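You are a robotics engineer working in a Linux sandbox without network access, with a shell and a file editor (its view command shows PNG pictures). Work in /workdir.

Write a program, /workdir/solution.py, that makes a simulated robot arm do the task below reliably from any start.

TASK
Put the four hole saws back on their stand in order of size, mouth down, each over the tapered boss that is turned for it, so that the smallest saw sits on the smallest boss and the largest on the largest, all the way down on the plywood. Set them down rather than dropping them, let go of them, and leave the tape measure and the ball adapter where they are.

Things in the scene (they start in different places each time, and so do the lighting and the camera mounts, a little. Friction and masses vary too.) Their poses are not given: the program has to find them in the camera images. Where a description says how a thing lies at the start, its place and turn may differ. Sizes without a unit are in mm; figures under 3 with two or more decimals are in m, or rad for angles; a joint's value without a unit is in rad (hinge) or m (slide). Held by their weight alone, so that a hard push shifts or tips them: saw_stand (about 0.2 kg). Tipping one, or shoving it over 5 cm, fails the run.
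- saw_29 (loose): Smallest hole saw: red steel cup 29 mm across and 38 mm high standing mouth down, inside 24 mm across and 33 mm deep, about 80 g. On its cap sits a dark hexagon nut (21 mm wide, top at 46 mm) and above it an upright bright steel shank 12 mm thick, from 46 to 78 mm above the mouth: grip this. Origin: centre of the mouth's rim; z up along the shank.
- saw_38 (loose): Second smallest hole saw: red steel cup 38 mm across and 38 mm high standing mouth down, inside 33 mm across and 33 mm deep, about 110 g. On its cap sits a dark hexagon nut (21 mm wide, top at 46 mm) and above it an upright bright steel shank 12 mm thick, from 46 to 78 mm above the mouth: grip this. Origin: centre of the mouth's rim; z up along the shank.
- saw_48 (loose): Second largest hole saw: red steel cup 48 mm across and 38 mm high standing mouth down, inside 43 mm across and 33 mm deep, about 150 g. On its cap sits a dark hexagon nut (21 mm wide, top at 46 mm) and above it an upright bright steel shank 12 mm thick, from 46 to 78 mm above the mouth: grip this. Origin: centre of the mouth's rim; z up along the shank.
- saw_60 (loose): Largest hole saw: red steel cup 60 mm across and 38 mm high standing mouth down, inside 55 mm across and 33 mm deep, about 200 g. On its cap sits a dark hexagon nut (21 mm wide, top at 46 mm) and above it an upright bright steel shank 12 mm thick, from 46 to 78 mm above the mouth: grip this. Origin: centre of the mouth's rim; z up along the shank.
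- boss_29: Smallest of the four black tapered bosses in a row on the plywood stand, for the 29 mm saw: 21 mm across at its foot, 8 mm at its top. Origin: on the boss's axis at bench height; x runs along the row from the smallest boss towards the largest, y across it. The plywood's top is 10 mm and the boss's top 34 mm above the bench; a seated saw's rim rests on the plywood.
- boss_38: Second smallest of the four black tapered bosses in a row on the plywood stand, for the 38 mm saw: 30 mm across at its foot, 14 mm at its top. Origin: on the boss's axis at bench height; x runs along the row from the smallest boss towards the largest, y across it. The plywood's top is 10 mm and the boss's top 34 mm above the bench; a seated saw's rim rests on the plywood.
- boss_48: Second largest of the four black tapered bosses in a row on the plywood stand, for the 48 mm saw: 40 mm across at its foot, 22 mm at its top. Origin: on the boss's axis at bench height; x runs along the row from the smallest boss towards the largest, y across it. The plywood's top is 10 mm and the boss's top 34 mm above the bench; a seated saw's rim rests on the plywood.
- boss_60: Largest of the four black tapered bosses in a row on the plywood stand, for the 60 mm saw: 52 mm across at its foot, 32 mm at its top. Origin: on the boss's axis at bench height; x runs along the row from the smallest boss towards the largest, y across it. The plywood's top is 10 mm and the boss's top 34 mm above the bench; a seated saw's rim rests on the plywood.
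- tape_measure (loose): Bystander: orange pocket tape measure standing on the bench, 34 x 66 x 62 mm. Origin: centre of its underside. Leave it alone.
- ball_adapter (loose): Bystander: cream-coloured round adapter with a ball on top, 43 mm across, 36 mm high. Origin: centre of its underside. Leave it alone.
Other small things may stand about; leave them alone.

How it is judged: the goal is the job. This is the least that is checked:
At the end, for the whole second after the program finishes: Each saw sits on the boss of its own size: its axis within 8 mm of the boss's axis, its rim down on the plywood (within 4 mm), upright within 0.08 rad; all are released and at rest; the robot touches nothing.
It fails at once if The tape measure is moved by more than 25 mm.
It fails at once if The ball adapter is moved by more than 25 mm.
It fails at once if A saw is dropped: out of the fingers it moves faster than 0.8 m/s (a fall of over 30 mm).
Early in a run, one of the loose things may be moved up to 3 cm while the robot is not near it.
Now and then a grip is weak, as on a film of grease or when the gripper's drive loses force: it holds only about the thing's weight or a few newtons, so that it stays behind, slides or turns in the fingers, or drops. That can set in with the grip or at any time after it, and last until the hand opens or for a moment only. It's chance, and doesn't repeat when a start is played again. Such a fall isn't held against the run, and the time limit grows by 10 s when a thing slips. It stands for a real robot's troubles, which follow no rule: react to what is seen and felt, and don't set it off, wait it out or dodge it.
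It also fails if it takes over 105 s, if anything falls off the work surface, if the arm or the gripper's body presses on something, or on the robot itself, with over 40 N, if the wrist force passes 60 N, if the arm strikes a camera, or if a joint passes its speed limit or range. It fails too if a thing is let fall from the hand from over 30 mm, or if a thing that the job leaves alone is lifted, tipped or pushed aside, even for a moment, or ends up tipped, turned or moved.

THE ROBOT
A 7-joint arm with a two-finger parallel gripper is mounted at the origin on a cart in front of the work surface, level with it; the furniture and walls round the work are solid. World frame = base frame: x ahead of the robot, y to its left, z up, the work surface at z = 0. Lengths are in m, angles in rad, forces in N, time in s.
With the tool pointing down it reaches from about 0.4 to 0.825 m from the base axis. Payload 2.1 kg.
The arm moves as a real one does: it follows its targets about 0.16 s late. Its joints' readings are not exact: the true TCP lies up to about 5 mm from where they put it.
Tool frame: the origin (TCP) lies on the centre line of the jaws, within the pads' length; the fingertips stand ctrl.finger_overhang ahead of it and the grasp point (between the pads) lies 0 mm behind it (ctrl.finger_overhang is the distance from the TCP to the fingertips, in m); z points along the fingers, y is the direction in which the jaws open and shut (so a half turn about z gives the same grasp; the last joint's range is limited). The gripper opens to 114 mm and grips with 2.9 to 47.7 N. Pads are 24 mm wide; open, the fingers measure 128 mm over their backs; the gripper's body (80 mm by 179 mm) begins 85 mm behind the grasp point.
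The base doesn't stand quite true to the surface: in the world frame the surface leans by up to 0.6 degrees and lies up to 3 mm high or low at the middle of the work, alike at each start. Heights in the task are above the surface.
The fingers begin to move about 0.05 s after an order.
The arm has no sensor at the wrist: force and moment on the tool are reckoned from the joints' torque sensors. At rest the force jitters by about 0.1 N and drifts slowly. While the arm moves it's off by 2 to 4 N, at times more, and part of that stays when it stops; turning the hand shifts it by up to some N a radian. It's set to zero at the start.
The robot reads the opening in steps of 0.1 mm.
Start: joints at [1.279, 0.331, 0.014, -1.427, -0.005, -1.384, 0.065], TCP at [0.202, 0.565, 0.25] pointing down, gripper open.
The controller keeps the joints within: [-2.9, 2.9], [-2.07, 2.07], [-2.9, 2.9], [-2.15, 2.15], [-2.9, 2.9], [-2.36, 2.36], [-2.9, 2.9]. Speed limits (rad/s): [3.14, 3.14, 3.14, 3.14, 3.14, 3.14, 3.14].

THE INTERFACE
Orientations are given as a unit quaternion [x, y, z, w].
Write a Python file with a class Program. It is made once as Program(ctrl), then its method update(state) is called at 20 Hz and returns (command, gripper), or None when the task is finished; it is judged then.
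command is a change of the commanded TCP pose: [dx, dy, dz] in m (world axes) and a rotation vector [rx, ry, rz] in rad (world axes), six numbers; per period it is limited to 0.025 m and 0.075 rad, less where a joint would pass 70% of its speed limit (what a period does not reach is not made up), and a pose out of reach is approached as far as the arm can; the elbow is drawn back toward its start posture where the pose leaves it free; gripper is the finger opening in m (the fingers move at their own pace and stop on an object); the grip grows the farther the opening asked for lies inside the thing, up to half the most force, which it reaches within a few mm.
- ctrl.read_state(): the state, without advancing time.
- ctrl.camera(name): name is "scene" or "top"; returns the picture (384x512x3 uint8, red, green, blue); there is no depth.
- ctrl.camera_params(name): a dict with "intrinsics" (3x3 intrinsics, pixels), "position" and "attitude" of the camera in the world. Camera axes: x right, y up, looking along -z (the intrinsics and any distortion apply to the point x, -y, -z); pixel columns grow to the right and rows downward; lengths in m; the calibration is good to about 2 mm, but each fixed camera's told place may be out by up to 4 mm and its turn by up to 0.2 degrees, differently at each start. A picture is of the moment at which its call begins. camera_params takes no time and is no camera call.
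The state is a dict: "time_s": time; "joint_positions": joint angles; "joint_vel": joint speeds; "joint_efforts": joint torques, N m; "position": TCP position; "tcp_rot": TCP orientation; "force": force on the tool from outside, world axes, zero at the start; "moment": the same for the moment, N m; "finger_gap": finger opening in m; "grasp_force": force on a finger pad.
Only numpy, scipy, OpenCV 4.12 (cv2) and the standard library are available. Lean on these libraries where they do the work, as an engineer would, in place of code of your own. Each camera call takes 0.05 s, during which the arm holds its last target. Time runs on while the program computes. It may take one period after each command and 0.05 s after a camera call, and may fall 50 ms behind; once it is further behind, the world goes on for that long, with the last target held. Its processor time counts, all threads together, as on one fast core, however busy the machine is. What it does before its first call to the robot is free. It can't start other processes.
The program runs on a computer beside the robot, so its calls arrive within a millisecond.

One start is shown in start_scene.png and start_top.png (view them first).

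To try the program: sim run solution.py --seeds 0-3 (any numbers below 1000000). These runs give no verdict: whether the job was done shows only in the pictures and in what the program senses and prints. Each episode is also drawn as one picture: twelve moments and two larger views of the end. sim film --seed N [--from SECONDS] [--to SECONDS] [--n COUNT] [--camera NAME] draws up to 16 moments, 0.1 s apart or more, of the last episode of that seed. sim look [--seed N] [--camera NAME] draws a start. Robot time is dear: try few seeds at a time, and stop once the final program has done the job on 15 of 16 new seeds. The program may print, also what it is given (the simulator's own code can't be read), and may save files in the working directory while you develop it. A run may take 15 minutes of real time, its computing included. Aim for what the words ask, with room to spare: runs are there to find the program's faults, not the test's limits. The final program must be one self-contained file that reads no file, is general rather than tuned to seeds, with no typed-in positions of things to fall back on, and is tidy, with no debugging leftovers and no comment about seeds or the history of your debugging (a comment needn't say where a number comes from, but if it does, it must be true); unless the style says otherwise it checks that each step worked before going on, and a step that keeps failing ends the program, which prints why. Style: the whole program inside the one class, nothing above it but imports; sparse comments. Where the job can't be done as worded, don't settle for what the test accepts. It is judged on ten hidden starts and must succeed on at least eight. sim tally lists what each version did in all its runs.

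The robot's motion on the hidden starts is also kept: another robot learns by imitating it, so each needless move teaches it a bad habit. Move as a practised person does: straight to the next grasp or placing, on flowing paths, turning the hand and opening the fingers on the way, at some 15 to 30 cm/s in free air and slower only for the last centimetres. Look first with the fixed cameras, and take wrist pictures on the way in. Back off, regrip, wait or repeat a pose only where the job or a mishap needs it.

View /workdir/start_scene.png

View /workdir/start_top.png

```bash
cd /workdir; ls -la; sim --help; nproc; python3 -c "import cv2,scipy;print(cv2.__version__,scipy.__version__)"
```

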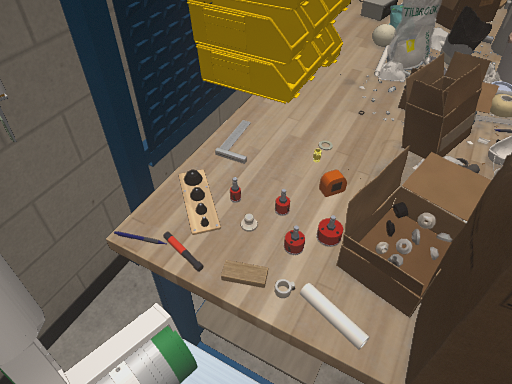

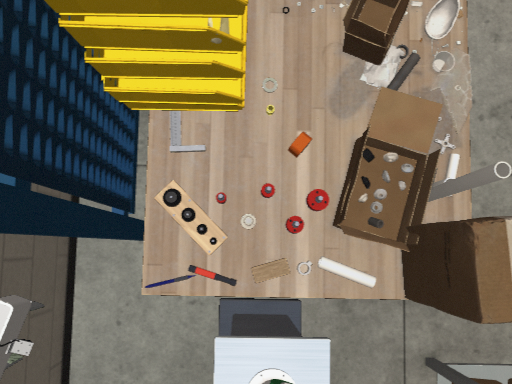

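```text
total 604
drwxr-xr-x  3 agent agent   4096 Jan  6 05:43 .
drwxr-xr-x 23 root  root    4096 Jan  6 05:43 ..
drwxr-xr-x  2 agent agent   4096 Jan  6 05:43 pics
-rw-r--r--  1 agent agent 304347 Jan  1  1970 start_scene.png
-rw-r--r--  1 agent agent 295416 Jan  1  1970 start_top.png
usage: sim [-h] {run,look,film,tally} ...

positional arguments:
  {run,look,film,tally}

options:
  -h, --help            show this help message and exit
4
4.12.0 1.16.1
```

```bash
cd /workdir; sim run -h; sim look -h; sim film -h; mkdir -p d; cat > probe.py <<'E'
import numpy as np, cv2, pickle, os, time
class Program:
    def __init__(s, ctrl):
        s.c=ctrl
        print([a for a in dir(ctrl) if not a.startswith('_')], ctrl.finger_overhang)
        print(ctrl.read_state())
        d={}
        for n in ('scene','top'):
            d[n]=ctrl.camera(n); d[n+'_p']=ctrl.camera_params(n); print(d[n+'_p'])
        d['top2']=ctrl.camera('top')
        k=len([f for f in os.listdir('/workdir/d') if f.endswith('pkl')])
        pickle.dump(d,open('/workdir/d/s%d_%d.pkl'%(k,int(time.time()*1000)%100000),'wb'))
    def update(s, st):
        return None
E
time sim run probe.py --seeds 0-3; ls d pics
```

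```text
usage: sim run [-h] [--seeds SEEDS] [--film] program

positional arguments:
  program

options:
  -h, --help     show this help message and exit
  --seeds SEEDS
  --film
usage: sim look [-h] [--seed SEED] [--camera CAMERA]

options:
  -h, --help       show this help message and exit
  --seed SEED
  --camera CAMERA
usage: sim film [-h] [--seed SEED] [--from START] [--to STOP] [--n N]
                [--camera CAMERA]

options:
  -h, --help       show this help message and exit
  --seed SEED
  --from START
  --to STOP
  --n N
  --camera CAMERA
seed 0: ran (1.45 s)
  peaks (forces smoothed over 0.04 s; joint_speed as a share of its limit): {'wrist_N': 0.05, 'joint_speed': 0.0}
  printed:
    ['IKError', 'camera', 'camera_params', 'finger_overhang', 'read_state'] 0.011
    {'time_s': 0.0, 'joint_positions': array([ 1.27965925e+00,  3.34771757e-01,  1.72876779e-02, -1.42730740e+00,
            3.21378071e-05, -1.38033870e+00,  6.60902028e-02]), 'joint_vel': array([ 1.62535014e-03, -4.00686213e-04, -1.05249601e-03,  7.26560752e-04,
           -1.17260578e-03,  9.23979303e-04,  5.96702048e-06]), 'joint_efforts': array([-9.21370509e-02, -1.93154864e+01, -9.58813701e-01,  1.25195720e+01,
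           -4.49669089e-01, -5.30205724e-03,  3.47335881e-02]), 'position': array([0.19859859, 0.56757371, 0.24672568]), 'tcp_rot': array([ 0.81680084,  0.57691255, -0.00210045, -0.0019734 ]), 'force': array([0., 0., 0.]), 'moment': array([-0.00321745, -0.00208117, -0.00483956]), 'grasp_force': 0.0, 'finger_gap': 0.113526}
    {'intrinsics': array([[386.98437757,   0.        , 253.64594955],
           [  0.        , 386.98437757, 189.66676767],
           [  0.        ,   0.        ,   1.        ]]), 'position': array([-0.07159593, -0.22985914,  0.76920543]), 'attitude': array([ 0.30810146, -0.18303889, -0.50718754,  0.78379274])}
    {'intrinsics': array([[485.41220298,   0.        , 253.07211914],
           [  0.        , 485.41220298, 199.43117858],
           [  0.        ,   0.        ,   1.        ]]), 'position': array([0.40933976, 0.09349443, 1.34263609]), 'attitude': array([ 0.03804564, -0.03733534, -0.70467312,  0.70752696])}
seed 1: ran (1.45 s)
  peaks (forces smoothed over 0.04 s; joint_speed as a share of its limit): {'wrist_N': 0.05, 'joint_speed': 0.0}
  printed:
    ['IKError', 'camera', 'camera_params', 'finger_overhang', 'read_state'] 0.011
    {'time_s': 0.0, 'joint_positions': array([ 1.27966064e+00,  3.34773036e-01,  1.72857308e-02, -1.42730879e+00,
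            3.25321940e-05, -1.38033501e+00,  6.60874432e-02]), 'joint_vel': array([ 1.76536766e-03, -4.50918338e-05,  7.74304543e-04,  1.55489756e-03,
           -1.05241379e-03,  1.97179039e-04,  2.80286872e-04]), 'joint_efforts': array([-8.70730636e-02, -1.92778055e+01, -9.40699131e-01,  1.25644269e+01,
           -4.16103444e-01,  9.17003855e-03,  3.41436070e-02]), 'position': array([0.19859885, 0.5675742 , 0.24672434]), 'tcp_rot': array([ 0.81680019,  0.57691346, -0.00209998, -0.00197363]), 'force': array([0., 0., 0.]), 'moment': array([ 0.00477573, -0.01092664,  0.00323276]), 'grasp_force': 0.0, 'finger_gap': 0.113526}
    {'intrinsics': array([[386.98437757,   0.        , 253.64594955],
           [  0.        , 386.98437757, 189.66676767],
           [  0.        ,   0.        ,   1.        ]]), 'position': array([-0.0562787 , -0.21207121,  0.77380139]), 'attitude': array([ 0.31047192, -0.19084925, -0.49568339,  0.78834112])}
    {'intrinsics': array([[485.41220298,   0.        , 253.07211914],
           [  0.        , 485.41220298, 199.43117858],
           [  0.        ,   0.        ,   1.        ]]), 'position': array([0.41158233, 0.08205693, 1.33970308]), 'attitude': array([-0.02741064,  0.03048146,  0.71325231, -0.69970757])}
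seed 2: ran (1.45 s)
  peaks (forces smoothed over 0.04 s; joint_speed as a share of its limit): {'wrist_N': 0.05, 'joint_speed': 0.0}
  printed:
    ['IKError', 'camera', 'camera_params', 'finger_overhang', 'read_state'] 0.011
    {'time_s': 0.0, 'joint_positions': array([ 1.27966252e+00,  3.34773084e-01,  1.72866288e-02, -1.42730753e+00,
            3.10132483e-05, -1.38033389e+00,  6.60883737e-02]), 'joint_vel': array([ 3.17973621e-03,  3.36941004e-04,  3.14307974e-04,  2.85096577e-05,
           -1.17061467e-03, -2.91384138e-04, -1.56929770e-05]), 'joint_efforts': array([-9.28168283e-02, -1.93123923e+01, -9.97016178e-01,  1.25191610e+01,
           -4.39346011e-01, -2.74470991e-03, -6.02423529e-03]), 'position': array([0.19859805, 0.56757552, 0.24672489]), 'tcp_rot': array([ 0.8167996 ,  0.57691431, -0.0020987 , -0.0019739 ]), 'force': array([0., 0., 0.]), 'moment': array([ 0.00120275,  0.00627483, -0.00341751]), 'grasp_force': 0.0, 'finger_gap': 0.113526}
    {'intrinsics': array([[386.98437757,   0.        , 253.64594955],
           [  0.        , 386.98437757, 189.66676767],
           [  0.        ,   0.        ,   1.        ]]), 'position': array([-0.07559382, -0.23179986,  0.77978512]), 'attitude': array([ 0.30438818, -0.18976406, -0.49595963,  0.790798  ])}
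    {'intrinsics': array([[485.41220298,   0.        , 253.07211914],
           [  0.        , 485.41220298, 199.43117858],
           [  0.        ,   0.        ,   1.        ]]), 'position': array([0.3961669 , 0.07541504, 1.36635749]), 'attitude': array([-0.03847568,  0.03379755,  0.71649551, -0.69570937])}
seed 3: ran (1.45 s)
  peaks (forces smoothed over 0.04 s; joint_speed as a share of its limit): {'wrist_N': 0.05, 'joint_speed': 0.0}
  printed:
    ['IKError', 'camera', 'camera_params', 'finger_overhang', 'read_state'] 0.011
    {'time_s': 0.0, 'joint_positions': array([ 1.27966117e+00,  3.34772833e-01,  1.72852343e-02, -1.42730769e+00,
            3.44112241e-05, -1.38033575e+00,  6.60888139e-02]), 'joint_vel': array([ 0.00267993,  0.00052592, -0.00044846,  0.00025145, -0.00163451,
           -0.00111222, -0.00014056]), 'joint_efforts': array([-5.45609188e-02, -1.92963012e+01, -9.77343408e-01,  1.24847488e+01,
           -4.40325645e-01,  1.91262153e-02,  4.20077666e-02]), 'position': array([0.19859827, 0.56757453, 0.2467249 ]), 'tcp_rot': array([ 0.81680067,  0.57691278, -0.00210029, -0.00197446]), 'force': array([0., 0., 0.]), 'moment': array([-0.00317845, -0.00441862, -0.00675684]), 'grasp_force': 0.0, 'finger_gap': 0.113526}
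    {'intrinsics': array([[386.98437757,   0.        , 253.64594955],
           [  0.        , 386.98437757, 189.66676767],
           [  0.        ,   0.        ,   1.        ]]), 'position': array([-0.0666814 , -0.22058683,  0.78391337]), 'attitude': array([ 0.30719163, -0.19135964, -0.47520139,  0.80199652])}
    {'intrinsics': array([[485.41220298,   0.        , 253.07211914],
           [  0.        , 485.41220298, 199.43117858],
           [  0.        ,   0.        ,   1.        ]]), 'position': array([0.41163835, 0.07487737, 1.36165651]), 'attitude': array([-0.03410954,  0.02913059,  0.71093898, -0.70182171])}
4 run
d:
s0_35702.pkl
s1_36119.pkl
s2_36181.pkl
s3_36614.pkl

pics:

real	0m11.751s
user	0m0.035s
sys	0m0.008s
```

```bash
cd /workdir; sim run probe.py --seeds 4-15 >/dev/null; ls d pics; cat > v.py <<'E'
import pickle,glob,cv2,numpy as np
fs=sorted(glob.glob('d/*.pkl'),key=lambda f:int(f.split('/s')[1].split('_')[0]))
D=[pickle.load(open(f,'rb')) for f in fs]
for n,(y0,y1,x0,x1) in (('top',(100,310,120,400)),('scene',(110,350,100,420))):
    ims=[cv2.resize(d[n][y0:y1,x0:x1,::-1],None,fx=1.6,fy=1.6,interpolation=cv2.INTER_CUBIC) for d in D]
    cv2.imwrite(n+'_all.png',np.vstack([np.hstack(ims[i:i+4]) for i in range(0,16,4)]))
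d=D[0]
print((d['top'].astype(float)-d['top2']).std())
cv2.imwrite('z.png',np.vstack([cv2.resize(d['top'][140:280,140:360,::-1],None,fx=6,fy=6,interpolation=cv2.INTER_NEAREST),cv2.resize(d['scene'][140:280,150:370,::-1],None,fx=6,fy=6,interpolation=cv2.INTER_NEAREST)]))
E
python3 v.py
```

View /workdir/top_all.png

View /workdir/scene_all.png

View /workdir/z.png

```text
d:
s0_35702.pkl
s10_64571.pkl
s11_65552.pkl
s12_70376.pkl
s13_71735.pkl
s14_71755.pkl
s15_72437.pkl
s1_36119.pkl
s2_36181.pkl
s3_36614.pkl
s4_56181.pkl
s5_56788.pkl
s6_57035.pkl
s7_57202.pkl
s8_63762.pkl
s9_64163.pkl

pics:
2.137416890849517
```

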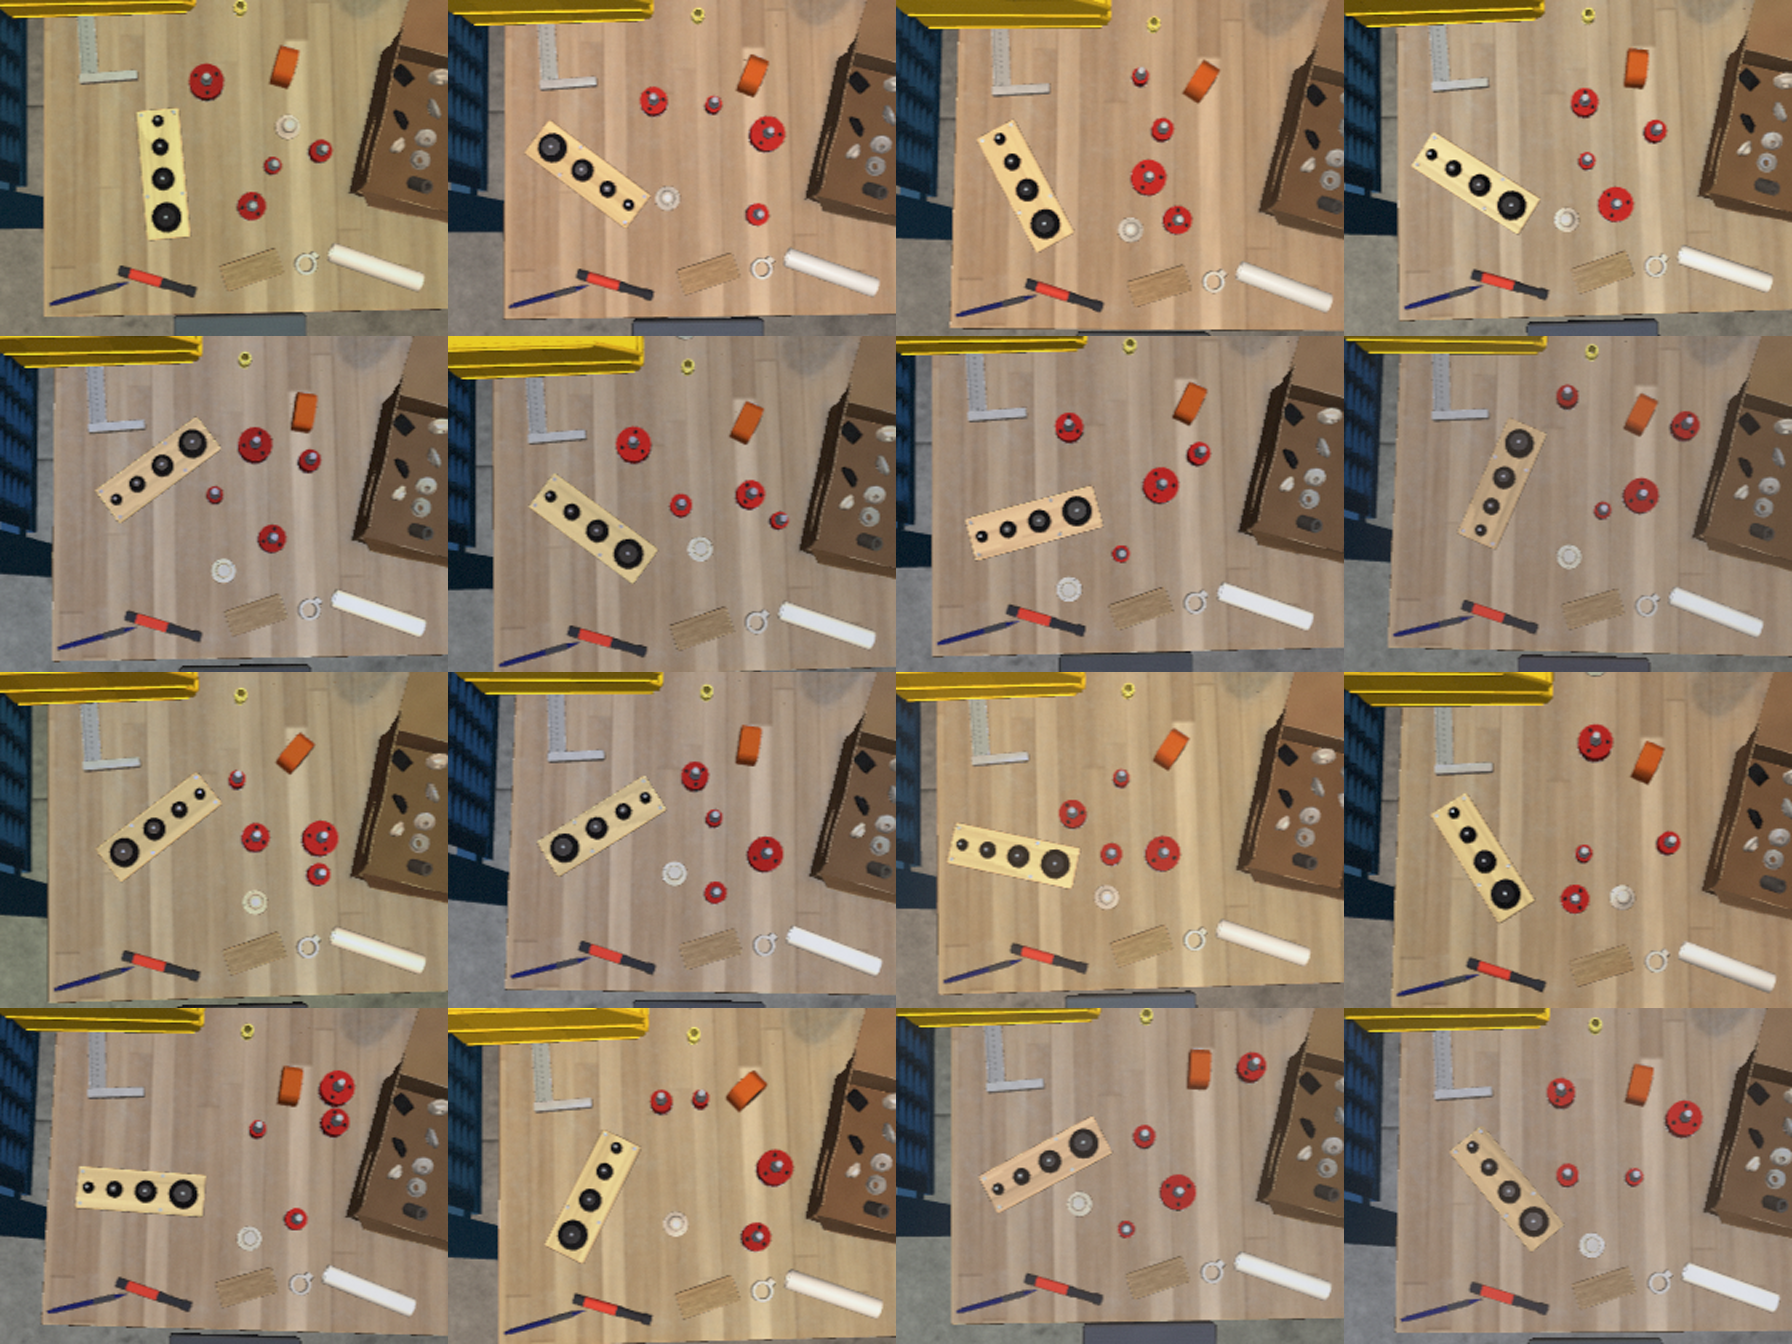

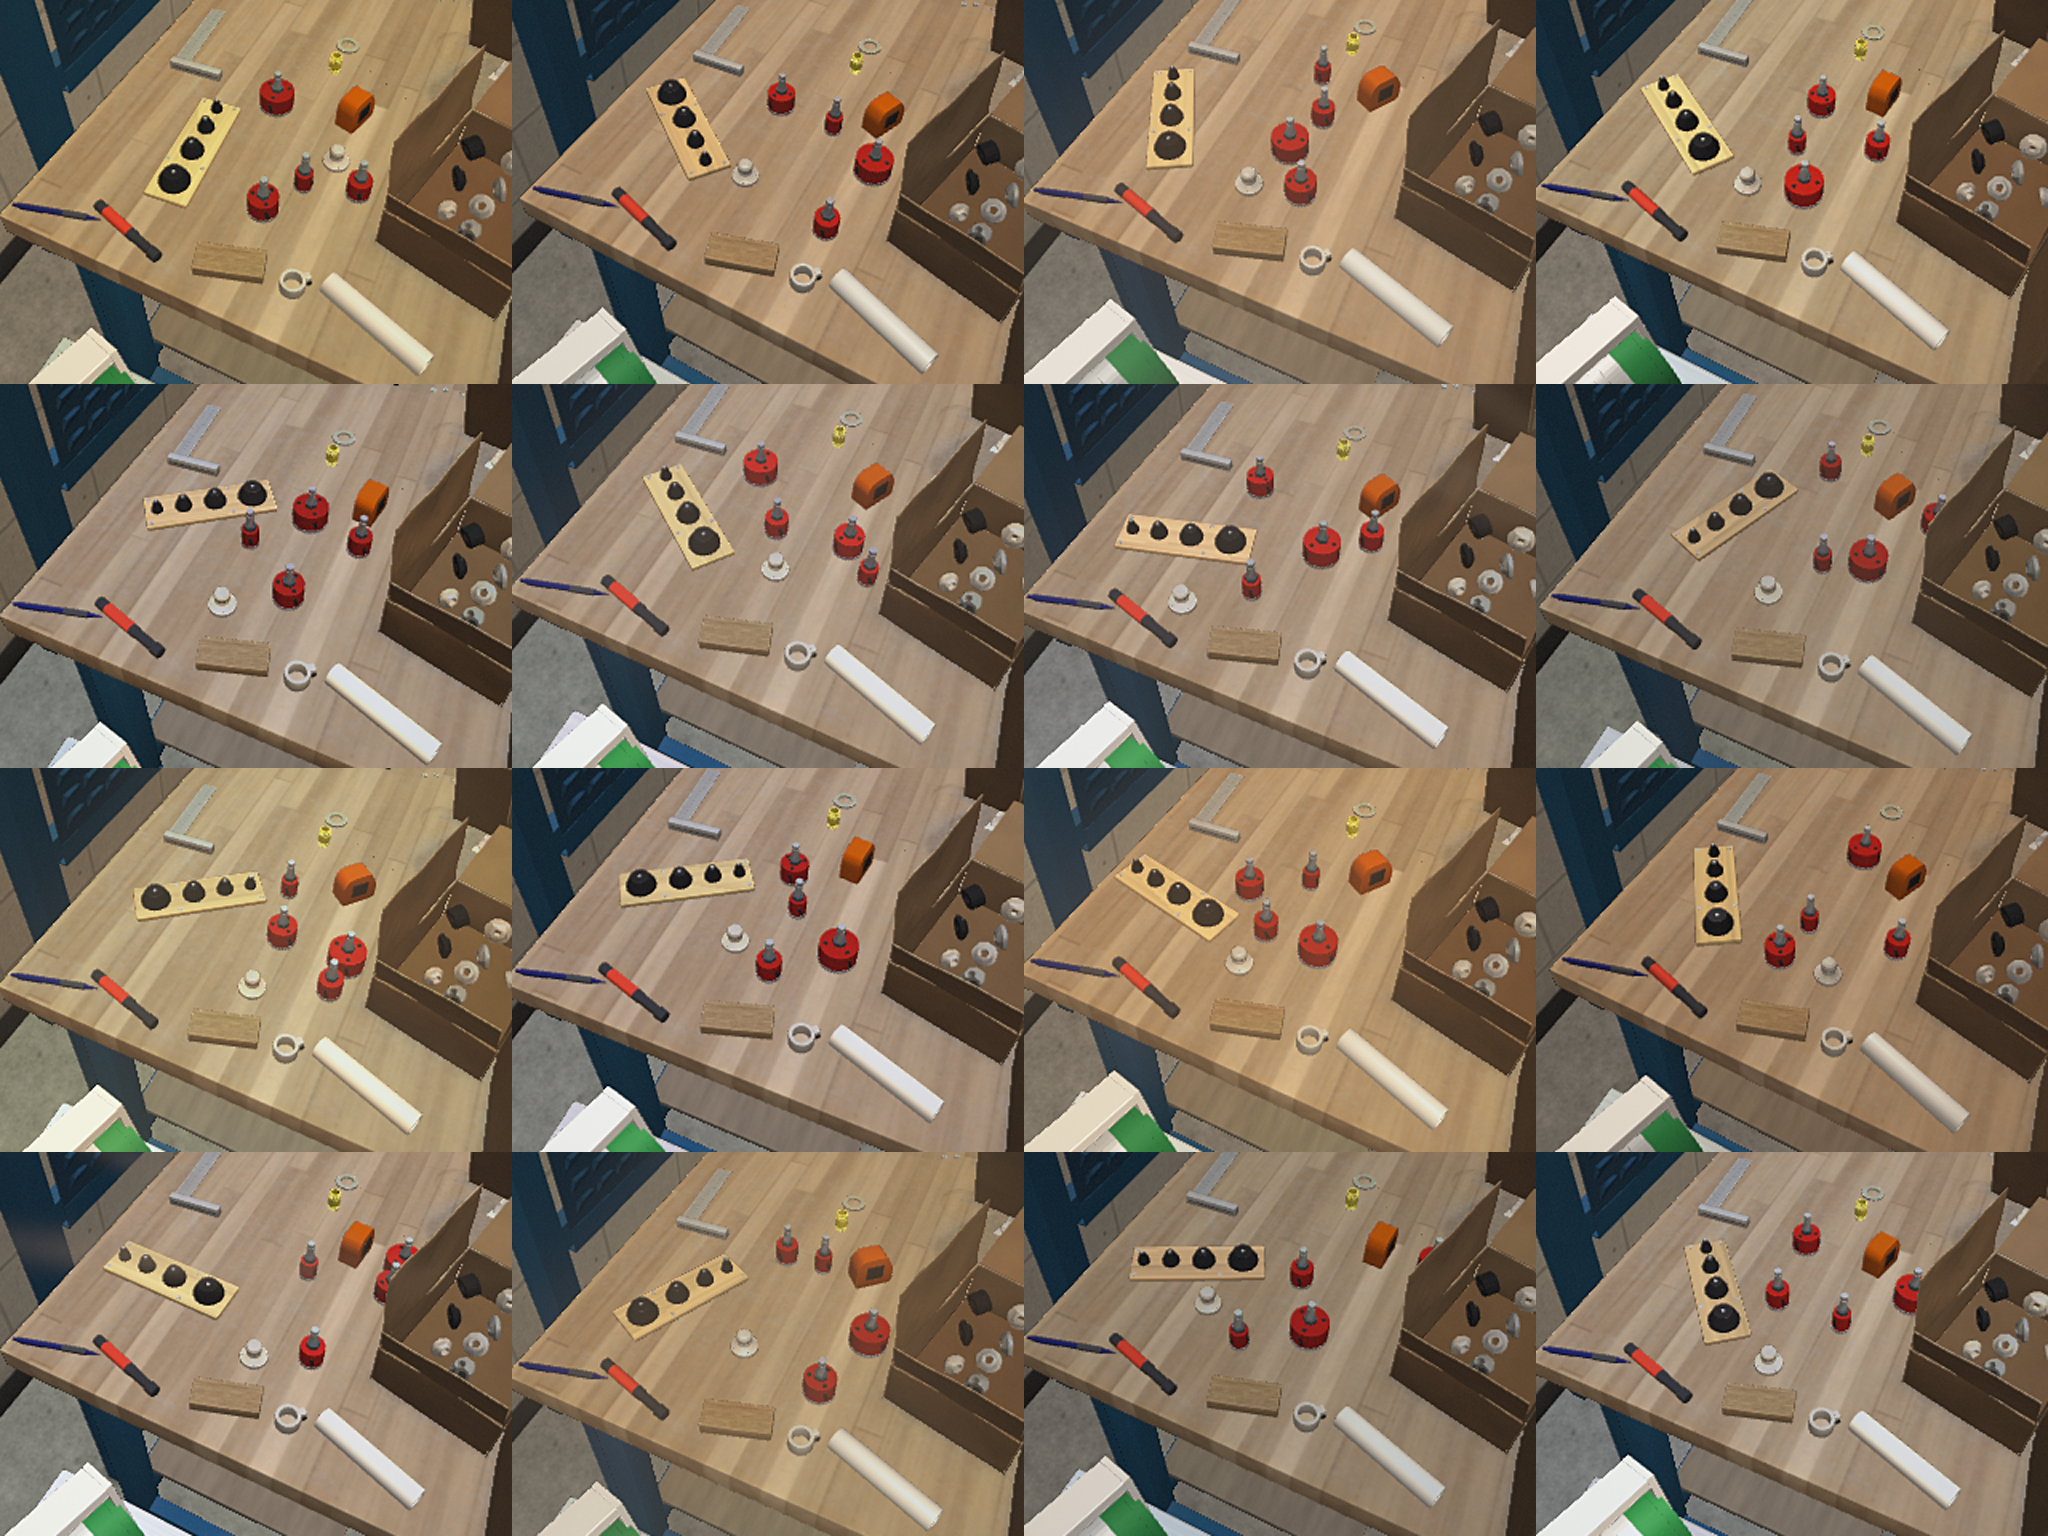

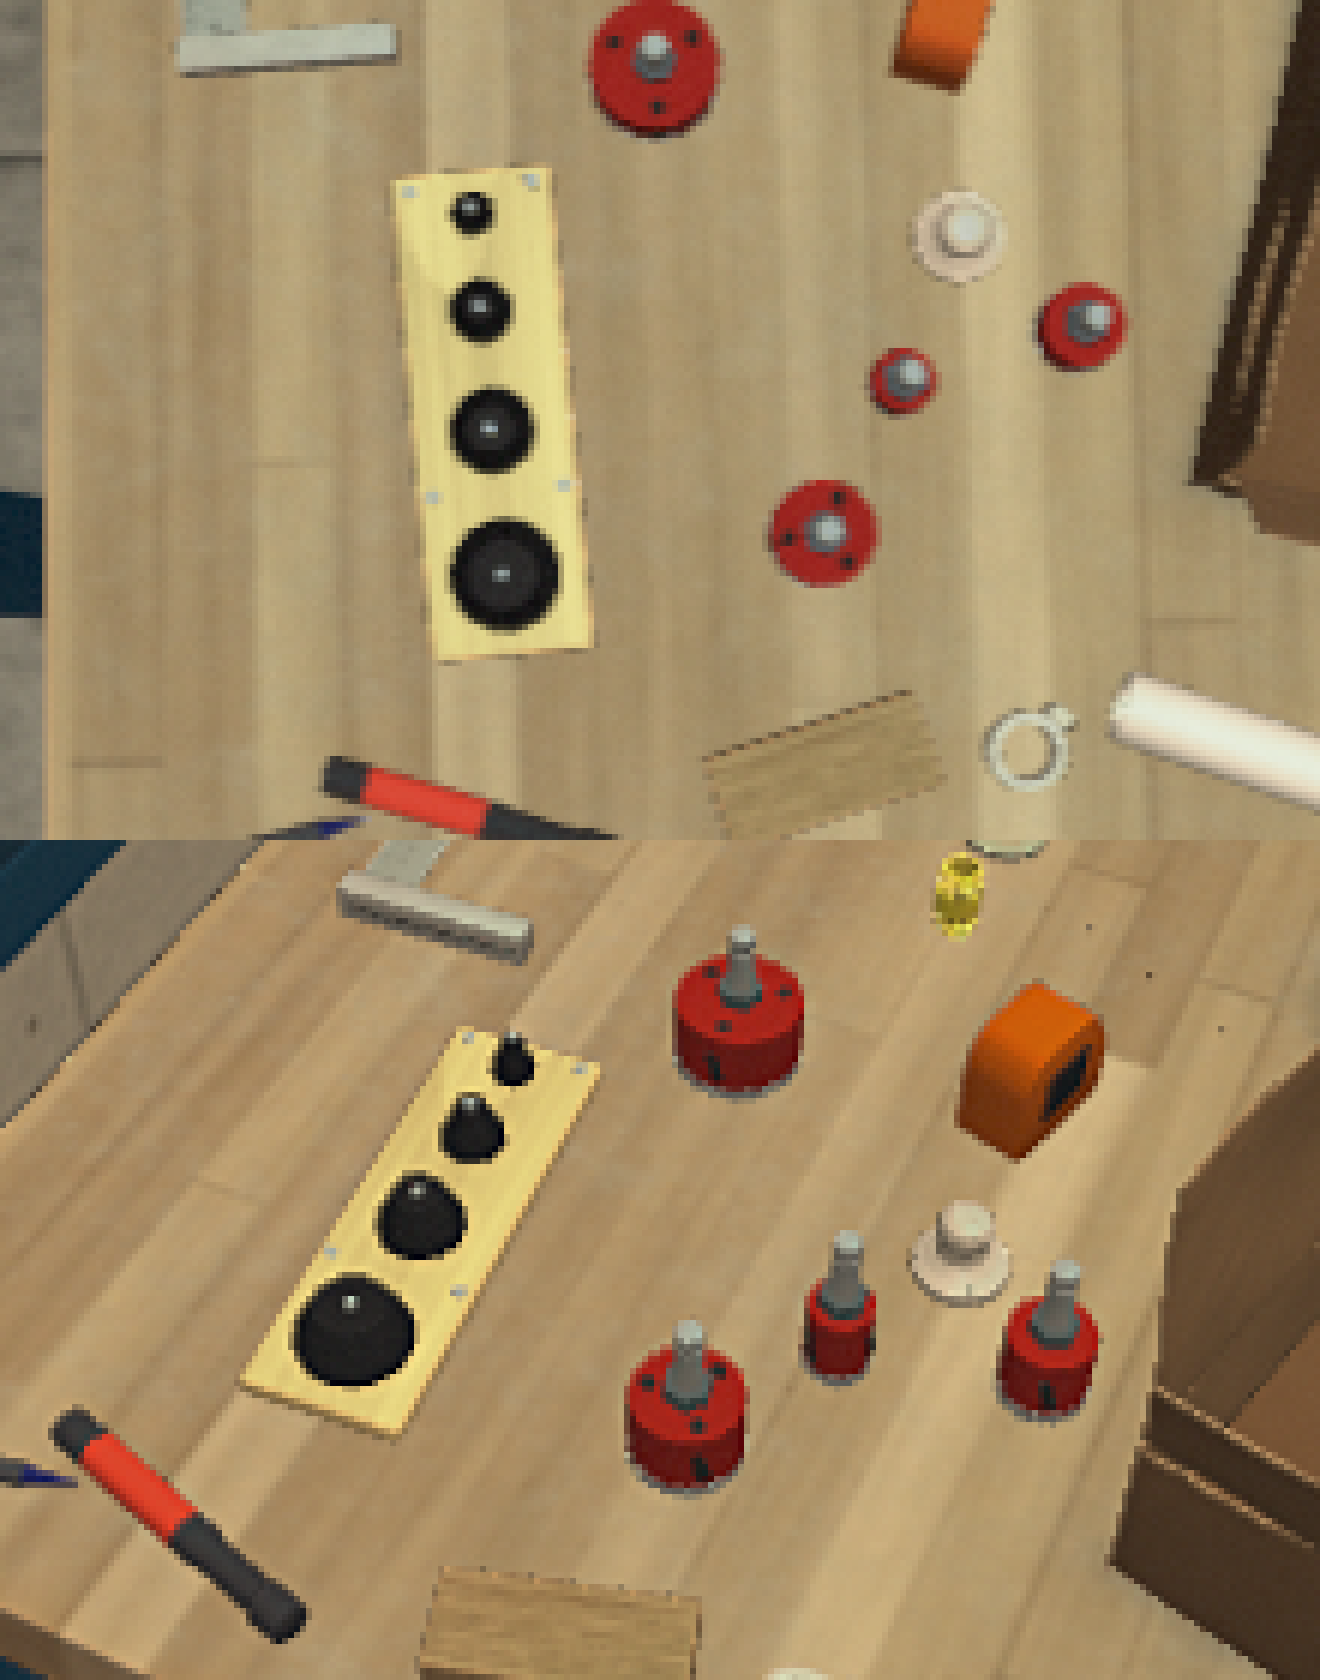

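```bash
cd /workdir; sim look --seed 0; sim look --seed 0 --camera foo; sim film --seed 0 --n 2; ls pics; cat > g.py <<'E'
import pickle,glob,cv2,numpy as np
from scipy.spatial.transform import Rotation as R
fs=sorted(glob.glob('d/s*.pkl'),key=lambda f:int(f.split('/s')[1].split('_')[0]))
D=[pickle.load(open(f,'rb')) for f in fs]
def Pm(p):
    M=(R.from_quat(p['attitude']).as_matrix()@np.diag([1,-1,-1])).T
    return p['intrinsics']@np.c_[M,-M@p['position']]
def proj(p,X):
    h=np.c_[np.atleast_2d(X),np.ones(len(np.atleast_2d(X)))]@Pm(p).T
    return h[:,:2]/h[:,2:]
def back(p,uv,z):
    P=Pm(p); d=np.linalg.solve(P[:,:3],[*uv,1]); return p['position']+d*(z-p['position'][2])/d[2]
def tri(d,a,b):
    X=cv2.triangulatePoints(Pm(d['top_p']),Pm(d['scene_p']),np.array(a,float),np.array(b,float)).ravel(); X=X[:3]/X[3]
    return X.round(3),(proj(d['top_p'],X)-a).round(1),(proj(d['scene_p'],X)-b).round(1)
E
python3 -c "
from g import *
d=D[1]
for n in ('top','scene'): cv2.imwrite('big_'+n+'.png',cv2.resize(d[n][...,::-1],None,fx=3,fy=3,interpolation=cv2.INTER_CUBIC))
"
```

View /workdir/big_top.png

View /workdir/big_scene.png

```text
picture: /workdir/pics/look_1.png
picture: /workdir/pics/part_0_0.png
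look_1.png
part_0_0.png
refused: cameras: scene, top
```

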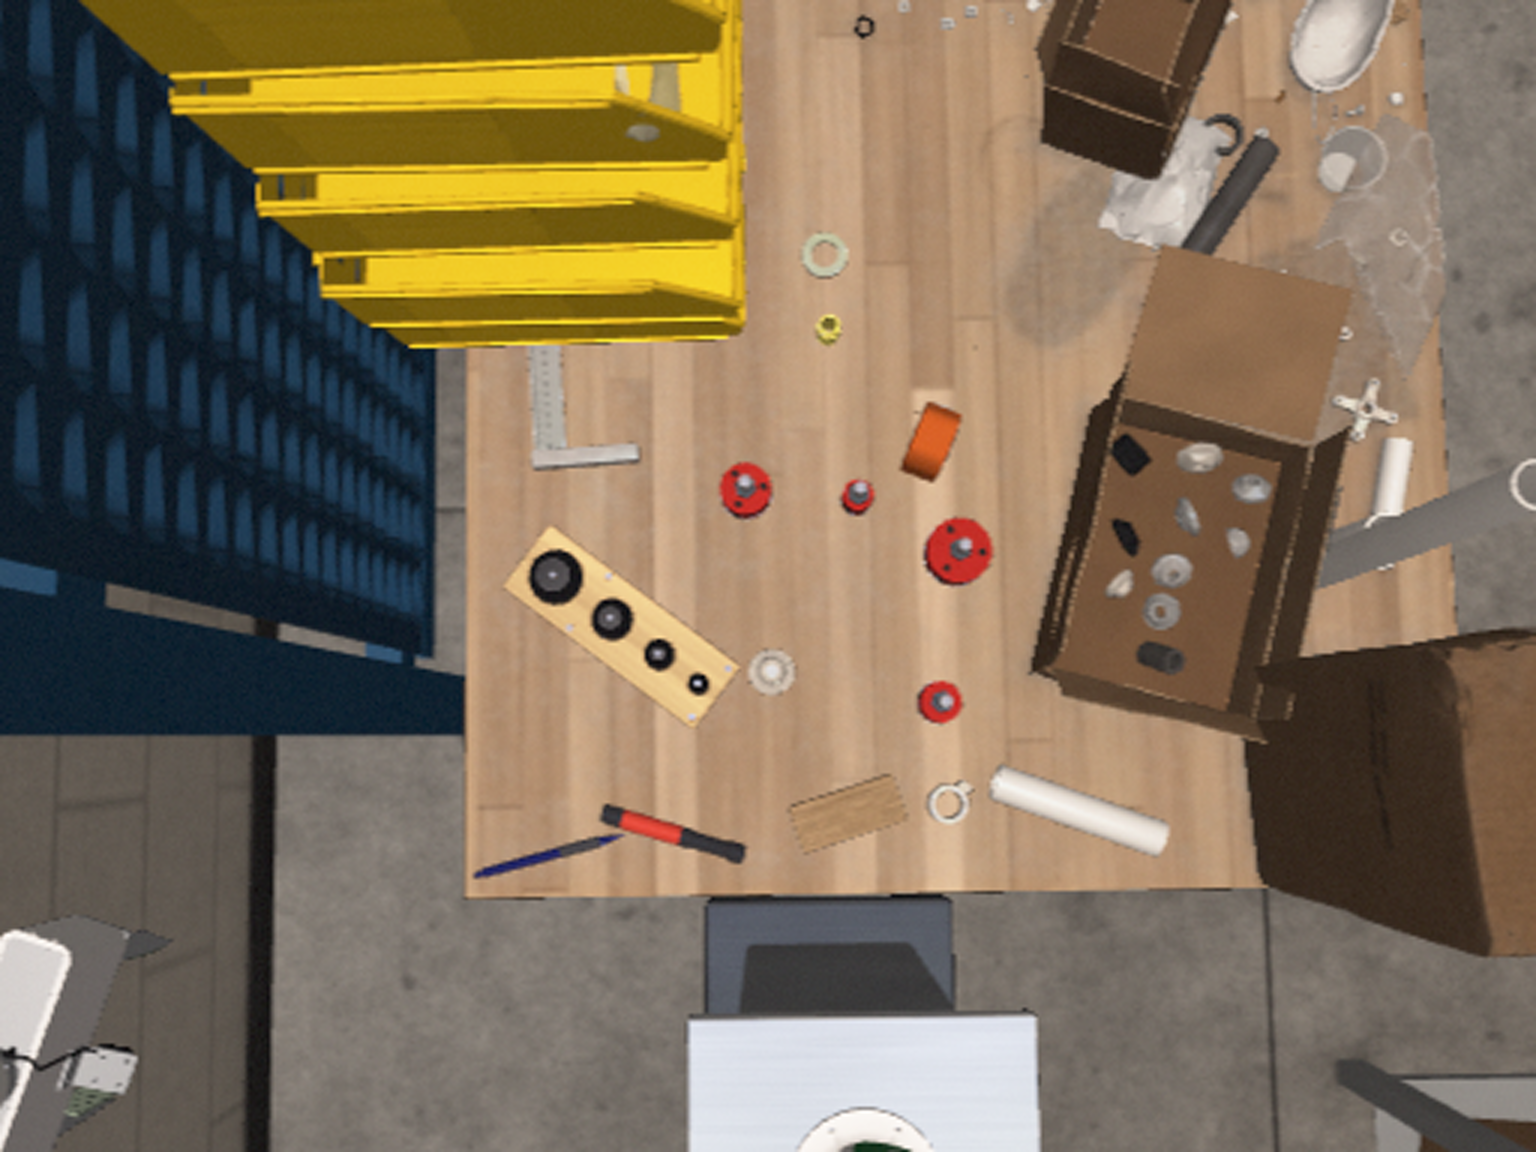

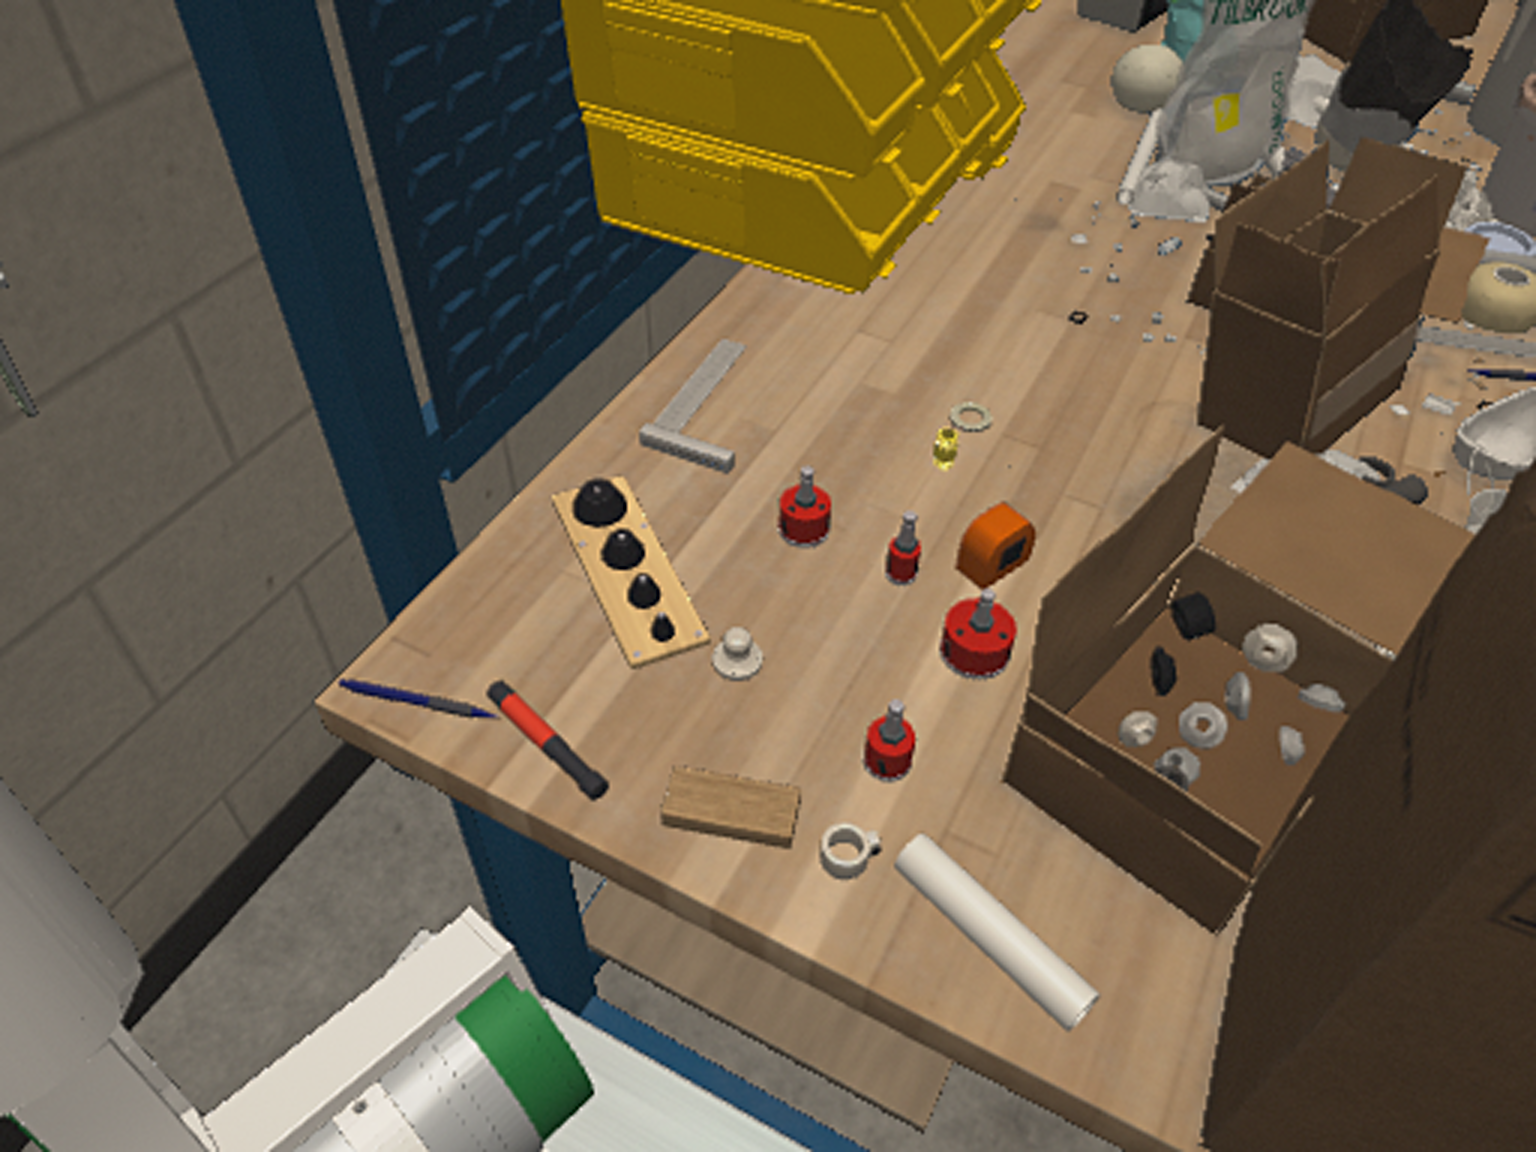

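```bash
cd /workdir; python3 -c "
from g import *
d=D[1]
f=lambda u,v:((u+.5)/3-.5,(v+.5)/3-.5)
for n,a,b in [('table corner',(466,897),(316,703)),('pen tip',(476,876),(341,682)),('ring',(825,255),(970,416)),('pipe end',(1165,838),(1085,1010)),('saw60 top',(965,545),(989,595)),('saw48top',(745,481),(807,470)),('saw38',(944,701),(897,705)),('boss60',(553,574),(599,486)),('boss29',(697,683),(663,616)),
 ('box near corner',(1034,670),(1030,695)),('box far corner',(1124,398),(1198,548)),('flap far',(1128,370),(1222,428)),('flap near',(1050,600),(1042,600)),('bin',(740,335),(862,292)),('bin',(410,347),(603,220)),('panel',(430,655),(445,478)),('farflap',(1162,248),(1287,445))]:
  print(n,*tri(d,f(*a),f(*b)))
print('post',back(d['top_p'],f(465,735),0),back(d['top_p'],f(465,675),0),back(d['scene_p'],f(392,622),0),back(d['scene_p'],f(458,555),0))
print('box base',back(d['scene_p'],f(1004,780),0))
for z in (.1,.12,.15,.18,.2): print(z,back(d['scene_p'],f(1042,600),z),proj(d['top_p'],back(d['scene_p'],f(1042,600),z))*3,back(d['scene_p'],f(1222,428),z),proj(d['top_p'],back(d['scene_p'],f(1222,428),z))*3)
print([back(d['top_p'],f(*a),.25) for a in [(0,930),(70,950),(130,1050)]])
"
```

View /workdir/pics/part_0_0.png

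```text
table corner [ 0.261  0.359 -0.001] [[-0.1  0.1]] [[ 0.3 -0. ]]
pen tip [0.282 0.347 0.012] [[-0.1  0.1]] [[ 0.1 -0. ]]
ring [0.862 0.019 0.006] [[-0.5  0.2]] [[ 0.8 -0. ]]
pipe end [ 0.309 -0.278  0.025] [[-0.9  0.3]] [[ 2.1 -0. ]]
saw60 top [ 0.572 -0.098  0.078] [[-0.3  0.1]] [[ 0.5 -0. ]]
saw48top [0.632 0.097 0.08 ] [[-0.4  0.2]] [[ 0.8 -0. ]]
saw38 [ 0.435 -0.077  0.079] [[-0.1  0.1]] [[ 0.2 -0. ]]
boss60 [0.555 0.273 0.042] [[-0.2  0.1]] [[ 0.4 -0. ]]
boss29 [0.455 0.142 0.035] [[-0.1  0.1]] [[ 0.2 -0. ]]
box near corner [ 0.462 -0.156  0.112] [[ 1.9 -0.7]] [[-3.8 -0. ]]
box far corner [ 0.7   -0.238  0.088] [[-1.4  0.4]] [[ 2.4 -0. ]]
flap far [ 0.696 -0.215  0.212] [[ 0. -0.]] [[-0.  0.]]
flap near [ 0.514 -0.153  0.161] [[-1.7  0.7]] [[ 3.2 -0.1]]
bin [0.729 0.098 0.209] [[-0.7  0.4]] [[ 1.2 -0. ]]
bin [0.726 0.366 0.2  ] [[-0.2  0.1]] [[ 0.3 -0. ]]
panel [0.48  0.381 0.064] [[-0.9  0.8]] [[ 1.8 -0.1]]
farflap [ 0.827 -0.271  0.118] [[-0.4  0.1]] [[ 0.7 -0. ]]
post [0.41045225 0.36057042 0.        ] [0.46637366 0.36088154 0.        ] [0.35783855 0.36261836 0.        ] [0.44952503 0.36297865 0.        ]
box base [ 0.46513555 -0.16352804  0.        ]
0.1 [ 0.56720877 -0.13932284  0.1       ] [[1013.74947439  546.54489437]] [ 0.84512335 -0.21404803  0.1       ] [[1089.14401231  234.7982941 ]]
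0.12 [ 0.54867162 -0.14169928  0.12      ] [[1021.02290294  565.07818906]] [ 0.81845902 -0.21423925  0.12      ] [[1095.36155058  256.7932987 ]]
0.15 [ 0.5208659  -0.14526394  0.15      ] [[1032.41770957  594.11309436]] [ 0.77846252 -0.21452608  0.15      ] [[1105.10802422  291.27217491]]
0.18 [ 0.49306018 -0.1488286   0.18      ] [[1044.43658299  624.73817322]] [ 0.73846601 -0.2148129   0.18      ] [[1115.39605114  327.66683617]]
0.2 [ 0.47452303 -0.15120504  0.2       ] [[1052.82165736  646.10403299]] [ 0.71180168 -0.21500412  0.2       ] [[1122.57830885  353.07460758]]
[array([0.2686335 , 0.65848769, 0.25      ]), array([0.25319869, 0.60507045, 0.25      ]), array([0.17912362, 0.55782274, 0.25      ])]
```

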